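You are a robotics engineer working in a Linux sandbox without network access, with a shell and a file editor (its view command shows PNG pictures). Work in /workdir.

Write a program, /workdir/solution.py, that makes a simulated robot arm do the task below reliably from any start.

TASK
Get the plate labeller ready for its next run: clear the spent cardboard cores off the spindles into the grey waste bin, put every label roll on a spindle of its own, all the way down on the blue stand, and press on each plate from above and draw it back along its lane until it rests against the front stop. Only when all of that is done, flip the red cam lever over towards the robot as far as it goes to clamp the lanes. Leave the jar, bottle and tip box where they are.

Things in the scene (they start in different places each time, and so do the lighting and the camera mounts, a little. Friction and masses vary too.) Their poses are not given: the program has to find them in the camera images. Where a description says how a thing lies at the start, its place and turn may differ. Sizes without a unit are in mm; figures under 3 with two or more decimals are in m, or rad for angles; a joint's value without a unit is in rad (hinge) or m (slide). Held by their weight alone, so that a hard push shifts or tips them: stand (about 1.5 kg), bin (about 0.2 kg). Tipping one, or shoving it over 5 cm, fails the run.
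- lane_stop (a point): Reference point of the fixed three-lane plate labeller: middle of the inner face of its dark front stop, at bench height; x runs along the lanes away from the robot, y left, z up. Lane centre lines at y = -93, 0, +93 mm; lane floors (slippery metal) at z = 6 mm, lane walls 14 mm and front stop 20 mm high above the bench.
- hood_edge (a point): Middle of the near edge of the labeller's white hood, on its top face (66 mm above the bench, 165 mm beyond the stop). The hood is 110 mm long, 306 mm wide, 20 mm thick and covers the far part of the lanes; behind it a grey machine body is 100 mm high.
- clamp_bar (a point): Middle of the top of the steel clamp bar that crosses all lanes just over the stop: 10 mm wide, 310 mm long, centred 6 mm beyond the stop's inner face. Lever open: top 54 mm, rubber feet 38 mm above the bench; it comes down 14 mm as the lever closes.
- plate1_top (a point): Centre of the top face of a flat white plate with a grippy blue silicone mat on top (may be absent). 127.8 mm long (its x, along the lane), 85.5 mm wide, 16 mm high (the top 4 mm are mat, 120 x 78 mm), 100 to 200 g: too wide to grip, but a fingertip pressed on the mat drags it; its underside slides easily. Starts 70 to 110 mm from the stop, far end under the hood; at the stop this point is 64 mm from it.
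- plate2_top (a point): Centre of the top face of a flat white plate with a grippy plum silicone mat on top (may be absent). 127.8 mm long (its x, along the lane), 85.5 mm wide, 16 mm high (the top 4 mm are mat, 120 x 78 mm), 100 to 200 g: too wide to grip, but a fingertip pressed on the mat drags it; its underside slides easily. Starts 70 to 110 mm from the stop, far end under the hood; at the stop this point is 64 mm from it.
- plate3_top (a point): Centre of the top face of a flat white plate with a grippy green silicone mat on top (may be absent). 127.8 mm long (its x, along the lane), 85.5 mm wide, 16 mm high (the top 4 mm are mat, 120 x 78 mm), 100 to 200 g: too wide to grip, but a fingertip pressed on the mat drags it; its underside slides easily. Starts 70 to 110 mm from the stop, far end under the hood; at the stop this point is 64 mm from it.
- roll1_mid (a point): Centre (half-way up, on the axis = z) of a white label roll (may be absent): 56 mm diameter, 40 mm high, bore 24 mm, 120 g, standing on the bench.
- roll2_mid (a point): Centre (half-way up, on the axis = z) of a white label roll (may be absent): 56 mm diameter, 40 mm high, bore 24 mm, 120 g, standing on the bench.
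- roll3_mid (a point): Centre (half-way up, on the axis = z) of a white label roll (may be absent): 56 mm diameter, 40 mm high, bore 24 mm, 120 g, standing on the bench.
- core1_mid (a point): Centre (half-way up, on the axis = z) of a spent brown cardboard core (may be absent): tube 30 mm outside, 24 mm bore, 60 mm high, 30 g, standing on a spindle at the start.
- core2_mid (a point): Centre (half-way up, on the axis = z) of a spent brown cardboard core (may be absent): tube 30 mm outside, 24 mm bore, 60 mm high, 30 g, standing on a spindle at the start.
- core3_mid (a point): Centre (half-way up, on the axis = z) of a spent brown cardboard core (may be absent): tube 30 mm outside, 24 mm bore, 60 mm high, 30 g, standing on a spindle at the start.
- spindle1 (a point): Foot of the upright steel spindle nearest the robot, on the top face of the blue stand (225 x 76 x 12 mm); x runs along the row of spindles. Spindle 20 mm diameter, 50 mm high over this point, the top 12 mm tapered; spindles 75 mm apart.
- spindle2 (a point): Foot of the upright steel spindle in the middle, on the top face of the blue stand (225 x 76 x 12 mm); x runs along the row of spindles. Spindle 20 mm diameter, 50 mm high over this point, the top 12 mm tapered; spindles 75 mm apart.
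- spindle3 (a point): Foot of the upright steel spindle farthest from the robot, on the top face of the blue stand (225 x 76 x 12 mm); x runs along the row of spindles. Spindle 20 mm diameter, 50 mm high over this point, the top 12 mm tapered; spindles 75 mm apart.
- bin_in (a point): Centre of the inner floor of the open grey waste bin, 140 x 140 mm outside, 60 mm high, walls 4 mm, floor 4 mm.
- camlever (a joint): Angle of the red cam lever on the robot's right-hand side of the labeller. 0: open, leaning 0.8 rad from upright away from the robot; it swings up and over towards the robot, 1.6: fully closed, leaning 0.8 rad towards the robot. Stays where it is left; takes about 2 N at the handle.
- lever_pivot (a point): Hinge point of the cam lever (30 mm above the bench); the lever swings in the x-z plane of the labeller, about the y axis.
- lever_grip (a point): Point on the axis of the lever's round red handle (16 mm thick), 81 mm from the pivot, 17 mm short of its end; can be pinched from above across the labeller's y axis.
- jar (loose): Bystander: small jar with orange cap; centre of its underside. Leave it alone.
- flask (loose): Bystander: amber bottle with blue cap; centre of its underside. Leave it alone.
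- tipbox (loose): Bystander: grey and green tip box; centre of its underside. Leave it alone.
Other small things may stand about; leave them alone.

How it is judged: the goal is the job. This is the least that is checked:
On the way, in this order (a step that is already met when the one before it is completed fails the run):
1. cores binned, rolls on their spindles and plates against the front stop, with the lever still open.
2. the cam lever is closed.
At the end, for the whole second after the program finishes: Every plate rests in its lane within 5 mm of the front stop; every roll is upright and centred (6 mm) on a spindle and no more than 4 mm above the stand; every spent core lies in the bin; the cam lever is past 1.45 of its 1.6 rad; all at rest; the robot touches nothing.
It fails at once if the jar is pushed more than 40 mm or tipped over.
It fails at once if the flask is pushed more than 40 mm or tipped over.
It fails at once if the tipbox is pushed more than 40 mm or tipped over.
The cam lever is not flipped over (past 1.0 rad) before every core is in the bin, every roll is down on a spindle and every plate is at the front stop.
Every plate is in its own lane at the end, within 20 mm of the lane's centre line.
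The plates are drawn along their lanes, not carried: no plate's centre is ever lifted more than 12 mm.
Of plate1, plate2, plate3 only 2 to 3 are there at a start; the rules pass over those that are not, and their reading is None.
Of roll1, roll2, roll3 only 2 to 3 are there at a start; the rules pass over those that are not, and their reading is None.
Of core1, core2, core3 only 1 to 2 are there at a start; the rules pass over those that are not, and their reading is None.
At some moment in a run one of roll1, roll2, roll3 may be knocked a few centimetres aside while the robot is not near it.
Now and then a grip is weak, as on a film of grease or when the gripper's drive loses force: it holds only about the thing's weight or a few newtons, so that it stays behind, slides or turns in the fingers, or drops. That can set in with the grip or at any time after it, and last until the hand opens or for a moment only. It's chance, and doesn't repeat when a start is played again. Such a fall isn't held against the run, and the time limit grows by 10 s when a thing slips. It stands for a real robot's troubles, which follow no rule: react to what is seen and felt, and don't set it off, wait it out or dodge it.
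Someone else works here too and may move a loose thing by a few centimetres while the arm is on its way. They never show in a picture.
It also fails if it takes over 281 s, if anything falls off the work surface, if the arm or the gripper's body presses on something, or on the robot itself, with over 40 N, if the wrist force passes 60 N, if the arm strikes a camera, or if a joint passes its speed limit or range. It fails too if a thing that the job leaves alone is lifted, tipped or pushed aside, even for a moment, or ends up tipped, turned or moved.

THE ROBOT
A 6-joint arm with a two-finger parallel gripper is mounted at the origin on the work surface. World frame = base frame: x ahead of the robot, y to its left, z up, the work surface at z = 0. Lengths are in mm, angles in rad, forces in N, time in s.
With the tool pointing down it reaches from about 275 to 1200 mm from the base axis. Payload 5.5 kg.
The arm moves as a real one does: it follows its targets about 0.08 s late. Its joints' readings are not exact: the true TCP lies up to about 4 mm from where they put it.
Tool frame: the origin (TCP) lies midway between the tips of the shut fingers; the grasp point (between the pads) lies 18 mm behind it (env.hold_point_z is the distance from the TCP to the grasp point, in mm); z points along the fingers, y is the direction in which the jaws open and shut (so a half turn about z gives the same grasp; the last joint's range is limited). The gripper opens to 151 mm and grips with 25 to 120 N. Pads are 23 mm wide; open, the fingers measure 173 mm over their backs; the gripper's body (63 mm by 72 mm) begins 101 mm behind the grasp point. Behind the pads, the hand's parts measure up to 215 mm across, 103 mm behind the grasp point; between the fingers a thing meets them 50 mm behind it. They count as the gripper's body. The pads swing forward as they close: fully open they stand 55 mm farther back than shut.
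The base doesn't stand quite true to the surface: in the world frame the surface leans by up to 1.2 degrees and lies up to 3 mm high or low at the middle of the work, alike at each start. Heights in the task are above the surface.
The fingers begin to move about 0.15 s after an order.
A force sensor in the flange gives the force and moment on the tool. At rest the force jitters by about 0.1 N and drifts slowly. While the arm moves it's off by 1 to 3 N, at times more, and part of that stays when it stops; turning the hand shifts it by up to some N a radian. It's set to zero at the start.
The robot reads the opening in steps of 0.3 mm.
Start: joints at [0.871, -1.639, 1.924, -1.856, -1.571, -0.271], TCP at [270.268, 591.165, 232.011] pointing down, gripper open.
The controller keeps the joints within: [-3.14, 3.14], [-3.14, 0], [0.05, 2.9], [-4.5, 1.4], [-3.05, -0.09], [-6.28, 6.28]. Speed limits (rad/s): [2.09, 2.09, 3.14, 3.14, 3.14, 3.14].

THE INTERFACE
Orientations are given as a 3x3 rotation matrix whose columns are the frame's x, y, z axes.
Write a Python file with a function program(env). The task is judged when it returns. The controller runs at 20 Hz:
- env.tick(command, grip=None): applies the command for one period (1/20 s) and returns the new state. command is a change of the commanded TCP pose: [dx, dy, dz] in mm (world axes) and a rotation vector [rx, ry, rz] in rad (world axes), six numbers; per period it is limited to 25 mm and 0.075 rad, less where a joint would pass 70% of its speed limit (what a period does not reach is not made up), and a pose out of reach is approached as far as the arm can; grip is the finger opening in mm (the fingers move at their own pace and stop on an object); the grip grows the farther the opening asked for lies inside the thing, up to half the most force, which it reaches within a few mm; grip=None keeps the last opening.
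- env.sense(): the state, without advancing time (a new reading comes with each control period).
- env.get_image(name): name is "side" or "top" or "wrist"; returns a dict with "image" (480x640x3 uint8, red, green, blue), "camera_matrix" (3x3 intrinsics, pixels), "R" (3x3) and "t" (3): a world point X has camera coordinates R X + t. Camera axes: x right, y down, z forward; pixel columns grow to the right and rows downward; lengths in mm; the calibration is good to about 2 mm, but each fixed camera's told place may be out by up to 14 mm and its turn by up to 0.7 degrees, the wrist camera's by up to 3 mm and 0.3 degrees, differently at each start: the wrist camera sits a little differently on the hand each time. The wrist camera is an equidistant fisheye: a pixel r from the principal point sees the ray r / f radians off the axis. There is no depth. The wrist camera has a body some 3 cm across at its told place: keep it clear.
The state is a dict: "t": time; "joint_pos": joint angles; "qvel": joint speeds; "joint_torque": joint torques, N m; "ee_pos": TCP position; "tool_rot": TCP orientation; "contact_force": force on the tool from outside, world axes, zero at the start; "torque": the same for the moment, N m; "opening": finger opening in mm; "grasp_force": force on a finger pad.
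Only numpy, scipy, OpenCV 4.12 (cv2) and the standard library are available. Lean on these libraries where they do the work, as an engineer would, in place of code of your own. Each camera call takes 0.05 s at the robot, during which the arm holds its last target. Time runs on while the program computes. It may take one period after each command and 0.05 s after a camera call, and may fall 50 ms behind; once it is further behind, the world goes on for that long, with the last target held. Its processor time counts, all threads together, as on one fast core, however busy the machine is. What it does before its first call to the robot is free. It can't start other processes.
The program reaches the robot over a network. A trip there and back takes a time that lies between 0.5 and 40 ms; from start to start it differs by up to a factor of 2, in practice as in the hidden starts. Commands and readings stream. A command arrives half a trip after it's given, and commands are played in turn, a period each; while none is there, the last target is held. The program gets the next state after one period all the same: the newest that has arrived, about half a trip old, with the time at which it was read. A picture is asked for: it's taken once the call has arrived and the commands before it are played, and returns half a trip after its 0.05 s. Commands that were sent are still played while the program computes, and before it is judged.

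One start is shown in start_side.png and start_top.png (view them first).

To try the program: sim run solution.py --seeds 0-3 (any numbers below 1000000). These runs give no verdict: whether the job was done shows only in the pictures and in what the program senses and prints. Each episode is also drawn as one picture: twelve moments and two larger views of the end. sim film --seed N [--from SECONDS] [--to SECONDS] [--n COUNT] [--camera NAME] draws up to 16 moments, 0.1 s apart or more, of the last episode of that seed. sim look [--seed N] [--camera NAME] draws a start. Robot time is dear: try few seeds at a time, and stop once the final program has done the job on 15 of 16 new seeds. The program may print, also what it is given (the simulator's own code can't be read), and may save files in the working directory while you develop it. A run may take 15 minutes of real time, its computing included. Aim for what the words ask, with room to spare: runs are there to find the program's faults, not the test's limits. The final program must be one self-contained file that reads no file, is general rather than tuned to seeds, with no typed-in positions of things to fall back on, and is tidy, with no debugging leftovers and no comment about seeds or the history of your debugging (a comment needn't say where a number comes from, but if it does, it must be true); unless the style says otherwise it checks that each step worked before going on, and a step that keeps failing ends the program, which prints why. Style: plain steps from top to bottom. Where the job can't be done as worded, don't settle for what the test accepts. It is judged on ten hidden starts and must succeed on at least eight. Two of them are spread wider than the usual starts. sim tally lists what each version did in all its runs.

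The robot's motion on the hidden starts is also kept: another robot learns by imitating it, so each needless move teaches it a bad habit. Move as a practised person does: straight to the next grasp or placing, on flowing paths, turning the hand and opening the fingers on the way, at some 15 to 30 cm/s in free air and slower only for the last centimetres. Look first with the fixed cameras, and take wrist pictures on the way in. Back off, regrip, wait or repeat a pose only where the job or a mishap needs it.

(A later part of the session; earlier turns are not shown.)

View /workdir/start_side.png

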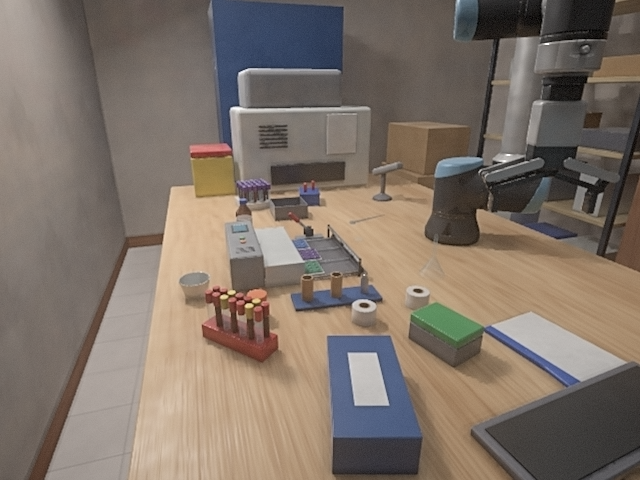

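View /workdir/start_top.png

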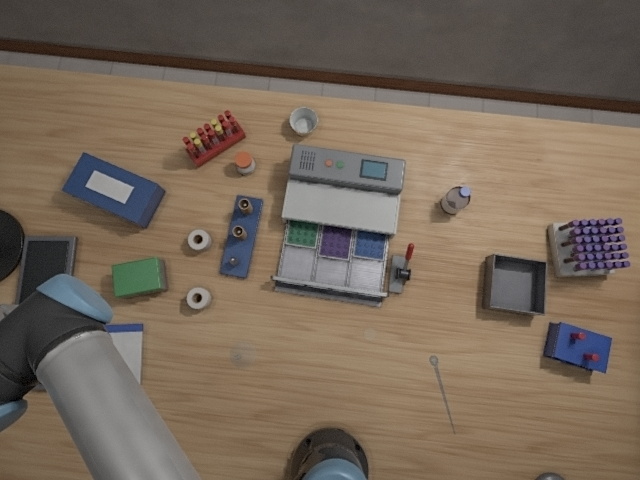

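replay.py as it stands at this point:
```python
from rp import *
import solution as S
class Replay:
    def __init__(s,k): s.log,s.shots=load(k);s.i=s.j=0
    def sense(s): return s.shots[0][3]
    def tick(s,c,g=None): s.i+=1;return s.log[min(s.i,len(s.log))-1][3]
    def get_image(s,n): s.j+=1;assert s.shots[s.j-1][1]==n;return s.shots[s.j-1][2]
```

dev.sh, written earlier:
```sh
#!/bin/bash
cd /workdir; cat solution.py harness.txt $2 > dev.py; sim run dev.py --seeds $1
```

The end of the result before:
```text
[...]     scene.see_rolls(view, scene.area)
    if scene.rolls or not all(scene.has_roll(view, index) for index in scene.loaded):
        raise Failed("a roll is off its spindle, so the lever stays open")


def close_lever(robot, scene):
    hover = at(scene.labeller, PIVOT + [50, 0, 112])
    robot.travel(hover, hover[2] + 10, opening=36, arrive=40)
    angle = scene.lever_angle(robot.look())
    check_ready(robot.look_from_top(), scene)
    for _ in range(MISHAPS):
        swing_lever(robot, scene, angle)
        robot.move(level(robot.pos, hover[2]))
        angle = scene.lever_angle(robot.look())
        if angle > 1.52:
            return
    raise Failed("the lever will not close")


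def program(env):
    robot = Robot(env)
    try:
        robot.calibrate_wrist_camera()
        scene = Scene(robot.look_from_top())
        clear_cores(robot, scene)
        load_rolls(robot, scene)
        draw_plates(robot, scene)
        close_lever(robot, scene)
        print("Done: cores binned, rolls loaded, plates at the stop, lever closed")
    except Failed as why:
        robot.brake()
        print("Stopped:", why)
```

```bash
cd /workdir && md5sum solution.py && sim run solution.py --seeds 100-105
```

```text
e2a610d6f7135d43d927617d7ffefe01  solution.py
seed 100: ran (43.43 s, 1.77 s of it while the program computed)
  peaks (forces smoothed over 0.04 s; joint_speed as a share of its limit): {'wrist_N': 18.41, 'joint_speed': 0.29}; upsets: ['roll2 knocked at 8.1 s']
  printed:
    Done: cores binned, rolls loaded, plates at the stop, lever closed
seed 101: ran (43.92 s, 1.77 s of it while the program computed)
  peaks (forces smoothed over 0.04 s; joint_speed as a share of its limit): {'wrist_N': 24.65, 'joint_speed': 0.32}; upsets: ['roll1 knocked at 31.1 s']
  printed:
    Done: cores binned, rolls loaded, plates at the stop, lever closed
seed 102: ran (45.53 s, 1.18 s of it while the program computed)
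  peaks (forces smoothed over 0.04 s; joint_speed as a share of its limit): {'wrist_N': 23.46, 'joint_speed': 0.32}; upsets: ['roll1 was moved 26 mm at 6.0 s', 'roll2 knocked at 10.8 s']
  printed:
    Done: cores binned, rolls loaded, plates at the stop, lever closed
seed 103: ran (41.82 s, 1.59 s of it while the program computed)
  peaks (forces smoothed over 0.04 s; joint_speed as a share of its limit): {'wrist_N': 18.95, 'joint_speed': 0.39}; upsets: ['roll1 was moved 18 mm at 2.7 s', 'roll2 knocked at 23.4 s']
  printed:
    Done: cores binned, rolls loaded, plates at the stop, lever closed
seed 104: ran (39.33 s, 0.3 s of it while the program computed)
  peaks (forces smoothed over 0.04 s; joint_speed as a share of its limit): {'wrist_N': 25.21, 'joint_speed': 0.31}; upsets: ['roll1 knocked at 29.1 s']
  printed:
    Done: cores binned, rolls loaded, plates at the stop, lever closed
seed 105: ran (51.48 s, 0.46 s of it while the program computed)
  peaks (forces smoothed over 0.04 s; joint_speed as a share of its limit): {'wrist_N': 26.62, 'joint_speed': 0.42}; upsets: ['roll1 was moved 29 mm at 1.7 s', 'roll2 knocked at 29.1 s']
  printed:
    Mishap at 12.7 s
    Done: cores binned, rolls loaded, plates at the stop, lever closed
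seed 100 drawn, picture: /workdir/pics/film_52_100.png
seed 101 drawn, picture: /workdir/pics/film_52_101.png
seed 102 drawn, picture: /workdir/pics/film_52_102.png
seed 103 drawn, picture: /workdir/pics/film_52_103.png
seed 104 drawn, picture: /workdir/pics/film_52_104.png
seed 105 drawn, picture: /workdir/pics/film_52_105.png
6 run
```

```bash
cd /workdir && cat > ends.py <<'E'
import cv2,sys,glob,numpy as np
ims=[]
for s in sys.argv[1:]:
    im=cv2.imread(sorted(glob.glob(f'pics/film_*_{s}.png'))[-1]);h,w=im.shape[:2]
    top=im[h-450:,w//2:][60:360,90:560];top=cv2.resize(top,None,fx=1.35,fy=1.35,interpolation=cv2.INTER_CUBIC)
    wr=cv2.resize(im[h-450:,:w//2][:330,110:500],(int(390*top.shape[0]/330*.62),top.shape[0]),interpolation=cv2.INTER_AREA)
    t=np.hstack([top,wr]);cv2.putText(t,s,(5,22),0,.8,(0,0,255),2);ims.append(t)
while len(ims)%2: ims.append(ims[0]*0)
cv2.imwrite('m1.png',np.vstack([np.hstack(ims[i:i+2]) for i in range(0,len(ims),2)]))
E
python3 ends.py 100 101 102 103 104 105; sim film --seed 105 --from 11 --to 19 --n 12 --camera top
```

View /workdir/m1.png

```text
picture: /workdir/pics/part_3_105.png
```

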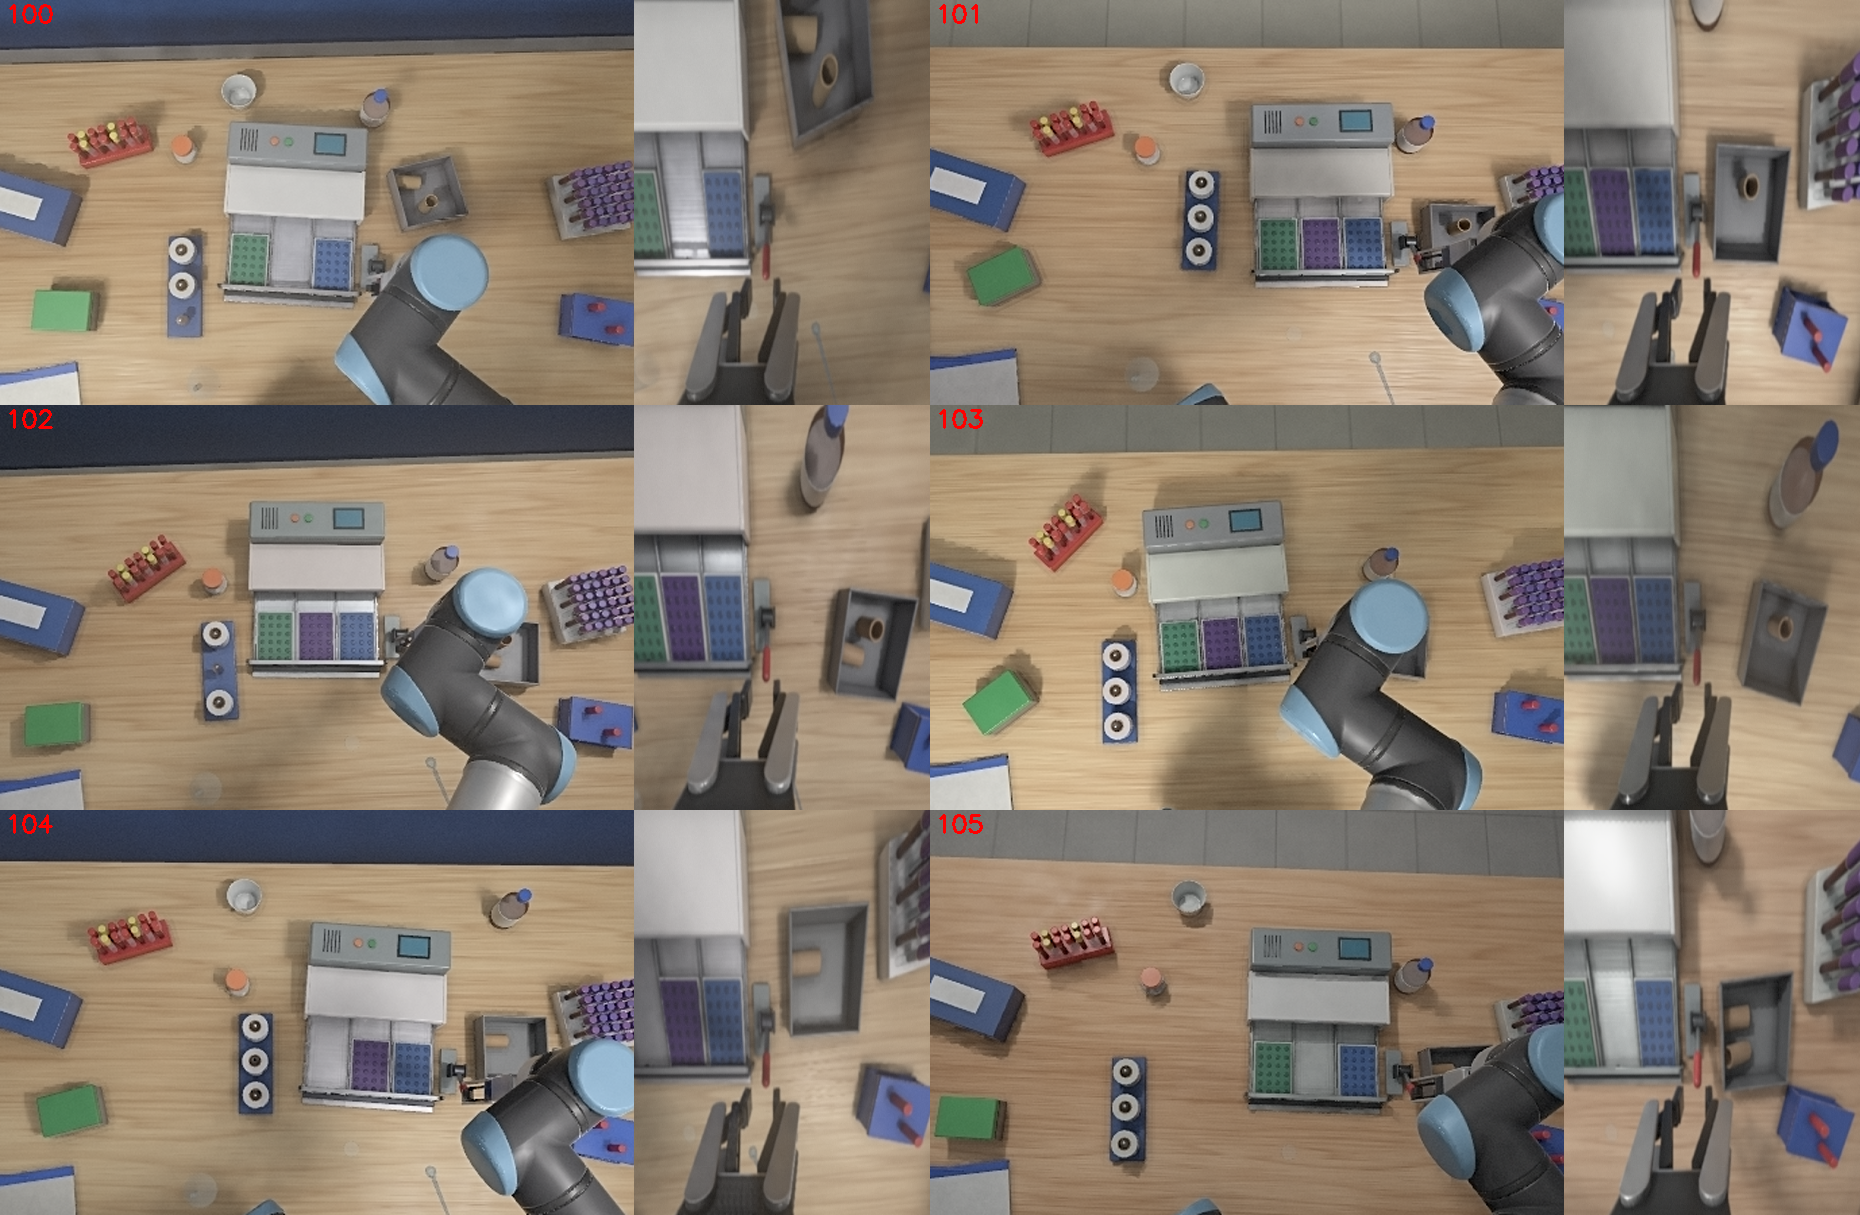

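View /workdir/pics/part_3_105.png

```bash
cd /workdir && sim run solution.py --seeds 106-110 && python3 ends.py 106 107 108 109 110
```

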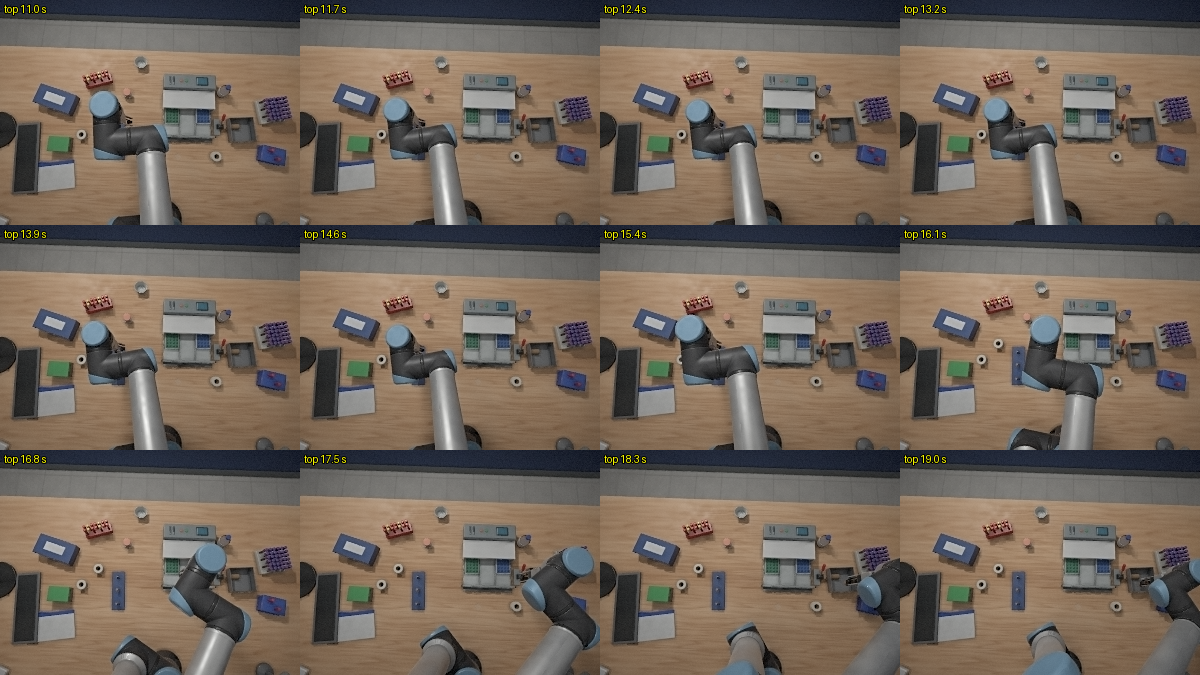

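```text
seed 106: ran (50.29 s, 0.96 s of it while the program computed)
  peaks (forces smoothed over 0.04 s; joint_speed as a share of its limit): {'wrist_N': 23.32, 'joint_speed': 0.33}; upsets: ['roll1 knocked at 45.1 s']
  printed:
    Done: cores binned, rolls loaded, plates at the stop, lever closed
seed 107: ran (48.53 s, 0.74 s of it while the program computed)
  peaks (forces smoothed over 0.04 s; joint_speed as a share of its limit): {'wrist_N': 21.37, 'joint_speed': 0.28}
  printed:
    Done: cores binned, rolls loaded, plates at the stop, lever closed
seed 108: ran (35.58 s, 0.91 s of it while the program computed)
  peaks (forces smoothed over 0.04 s; joint_speed as a share of its limit): {'wrist_N': 25.5, 'joint_speed': 0.25}; upsets: ['roll1 was moved 27 mm at 1.5 s']
  printed:
    Done: cores binned, rolls loaded, plates at the stop, lever closed
seed 109: ran (40.48 s, 0.86 s of it while the program computed)
  peaks (forces smoothed over 0.04 s; joint_speed as a share of its limit): {'wrist_N': 20.58, 'joint_speed': 0.24}
  printed:
    Done: cores binned, rolls loaded, plates at the stop, lever closed
seed 110: ran (4.02 s, 0.37 s of it while the program computed)
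  peaks (forces smoothed over 0.04 s; joint_speed as a share of its limit): {'wrist_N': 2.96, 'joint_speed': 0.35}
  printed:
    Stopped: the stand is not where it was seen
seed 106 drawn, picture: /workdir/pics/film_57_106.png
seed 107 drawn, picture: /workdir/pics/film_57_107.png
seed 108 drawn, picture: /workdir/pics/film_57_108.png
seed 109 drawn, picture: /workdir/pics/film_57_109.png
seed 110 drawn, picture: /workdir/pics/film_57_110.png
5 run
```

View /workdir/pics/film_57_110.png

View /workdir/m1.png

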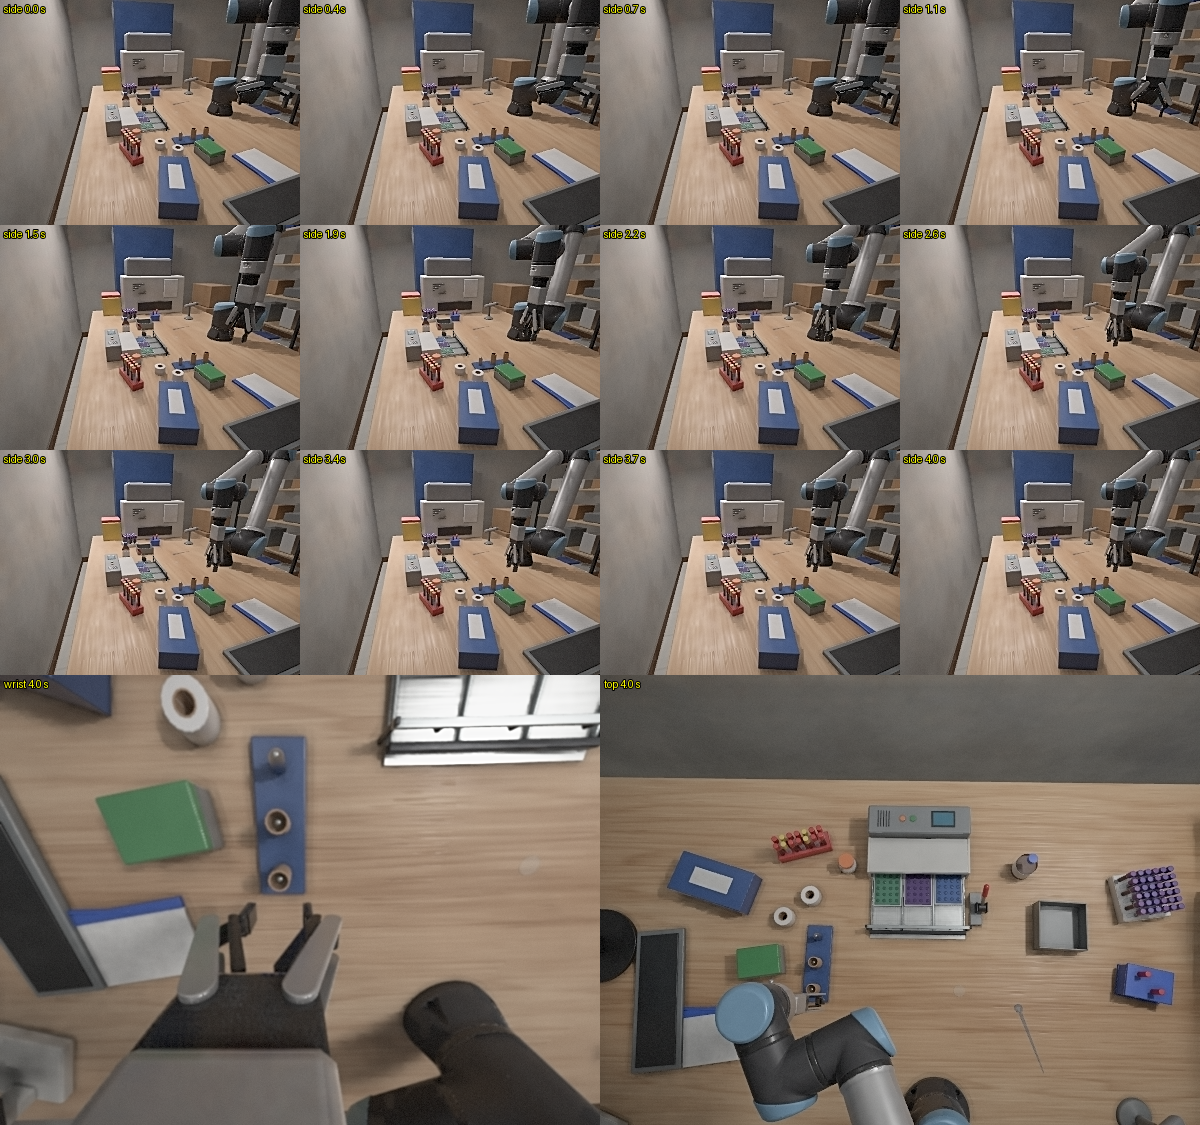

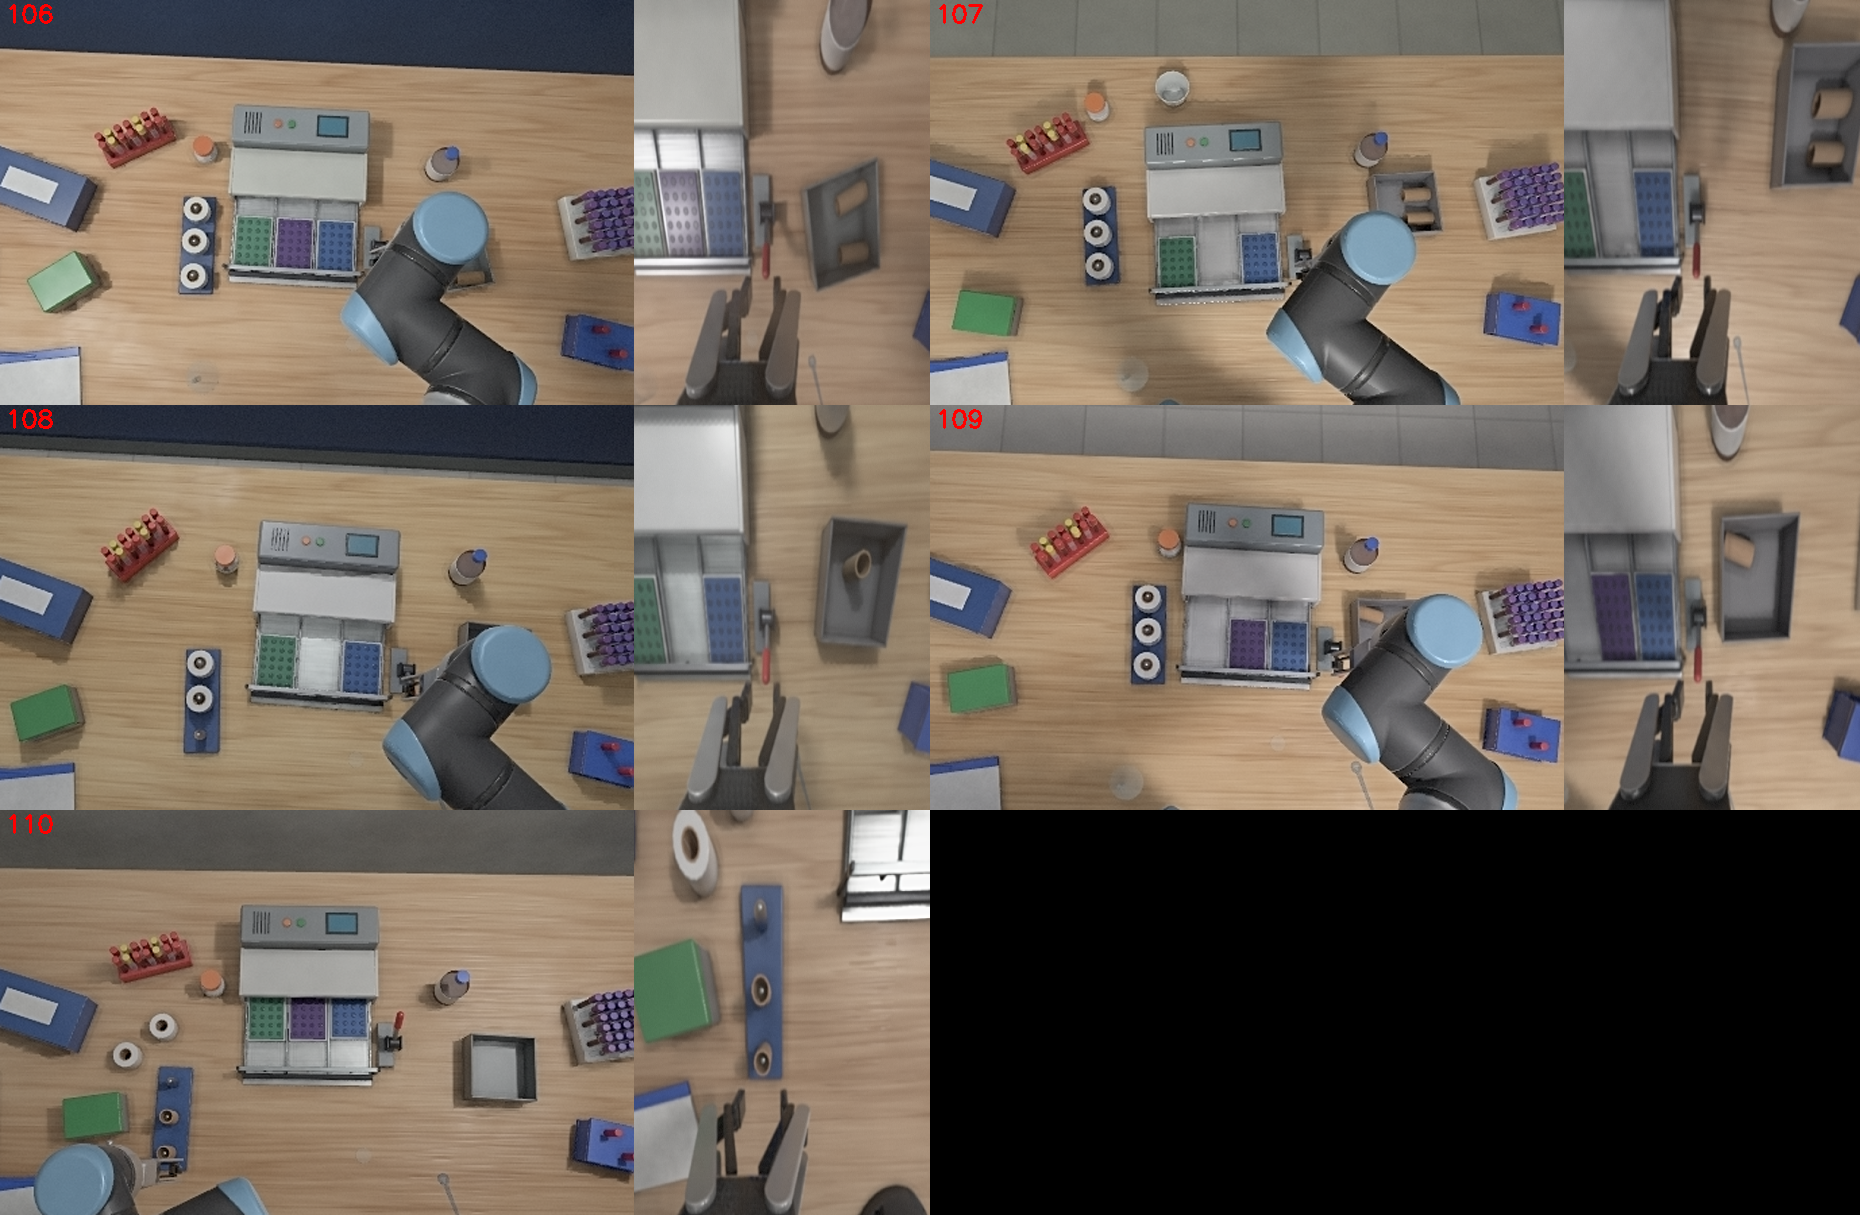

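```bash
cd /workdir && ./dev.sh 110 | head -5; cat > t39.py <<'E'
from replay import *
old=Scene.see_stand;ims=[]
def ss(s,v):
    a=s.stand.copy();st=fit_on_bench(v,STAND_OUTLINE,a,5,5);ro=fit_on_bench(v,STAND_OUTLINE,a,5,40);mv=fit_on_bench(v,STAND_OUTLINE,ro[0],5,5);print('STAND',a,st,ro,mv,sep='\n  ')
    ims.append(np.hstack([crop(v,at(p,STAND_OUTLINE[:,:3]),a[:3],150,2) for p in (a,ro[0],mv[0])]));return old(s,v)
Scene.see_stand=ss
S.program(Replay(-1));cv2.imwrite('m1.png',np.vstack(ims[:2]))
E
python3 t39.py
```

View /workdir/m1.png

```text
seed 110: ran (4.07 s, 0.42 s of it while the program computed)
  peaks (forces smoothed over 0.04 s; joint_speed as a share of its limit): {'wrist_N': 2.97, 'joint_speed': 0.35}
  printed:
    Stopped: the stand is not where it was seen
seed 110 drawn, picture: /workdir/pics/film_58_110.png
STAND
  [382.38 343.13   3.5   -0.02]
  (array([373.84, 348.82,   3.62,  -0.02]), np.float64(0.5))
  (array([373.6 , 348.89,   3.63,  -0.02]), np.float64(0.5))
  (array([373.36, 348.88,   3.63,  -0.02]), np.float64(0.5))
STAND
  [382.38 343.13   3.5   -0.02]
  (array([377.27, 348.28,   3.59,  -0.02]), np.float64(0.625))
  (array([358.31, 346.27,   3.72,  -0.02]), np.float64(0.6041666666666666))
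  (array([358.36, 348.7 ,   3.75,  -0.02]), np.float64(0.5909090909090909))
Stopped: the stand is not where it was seen
```

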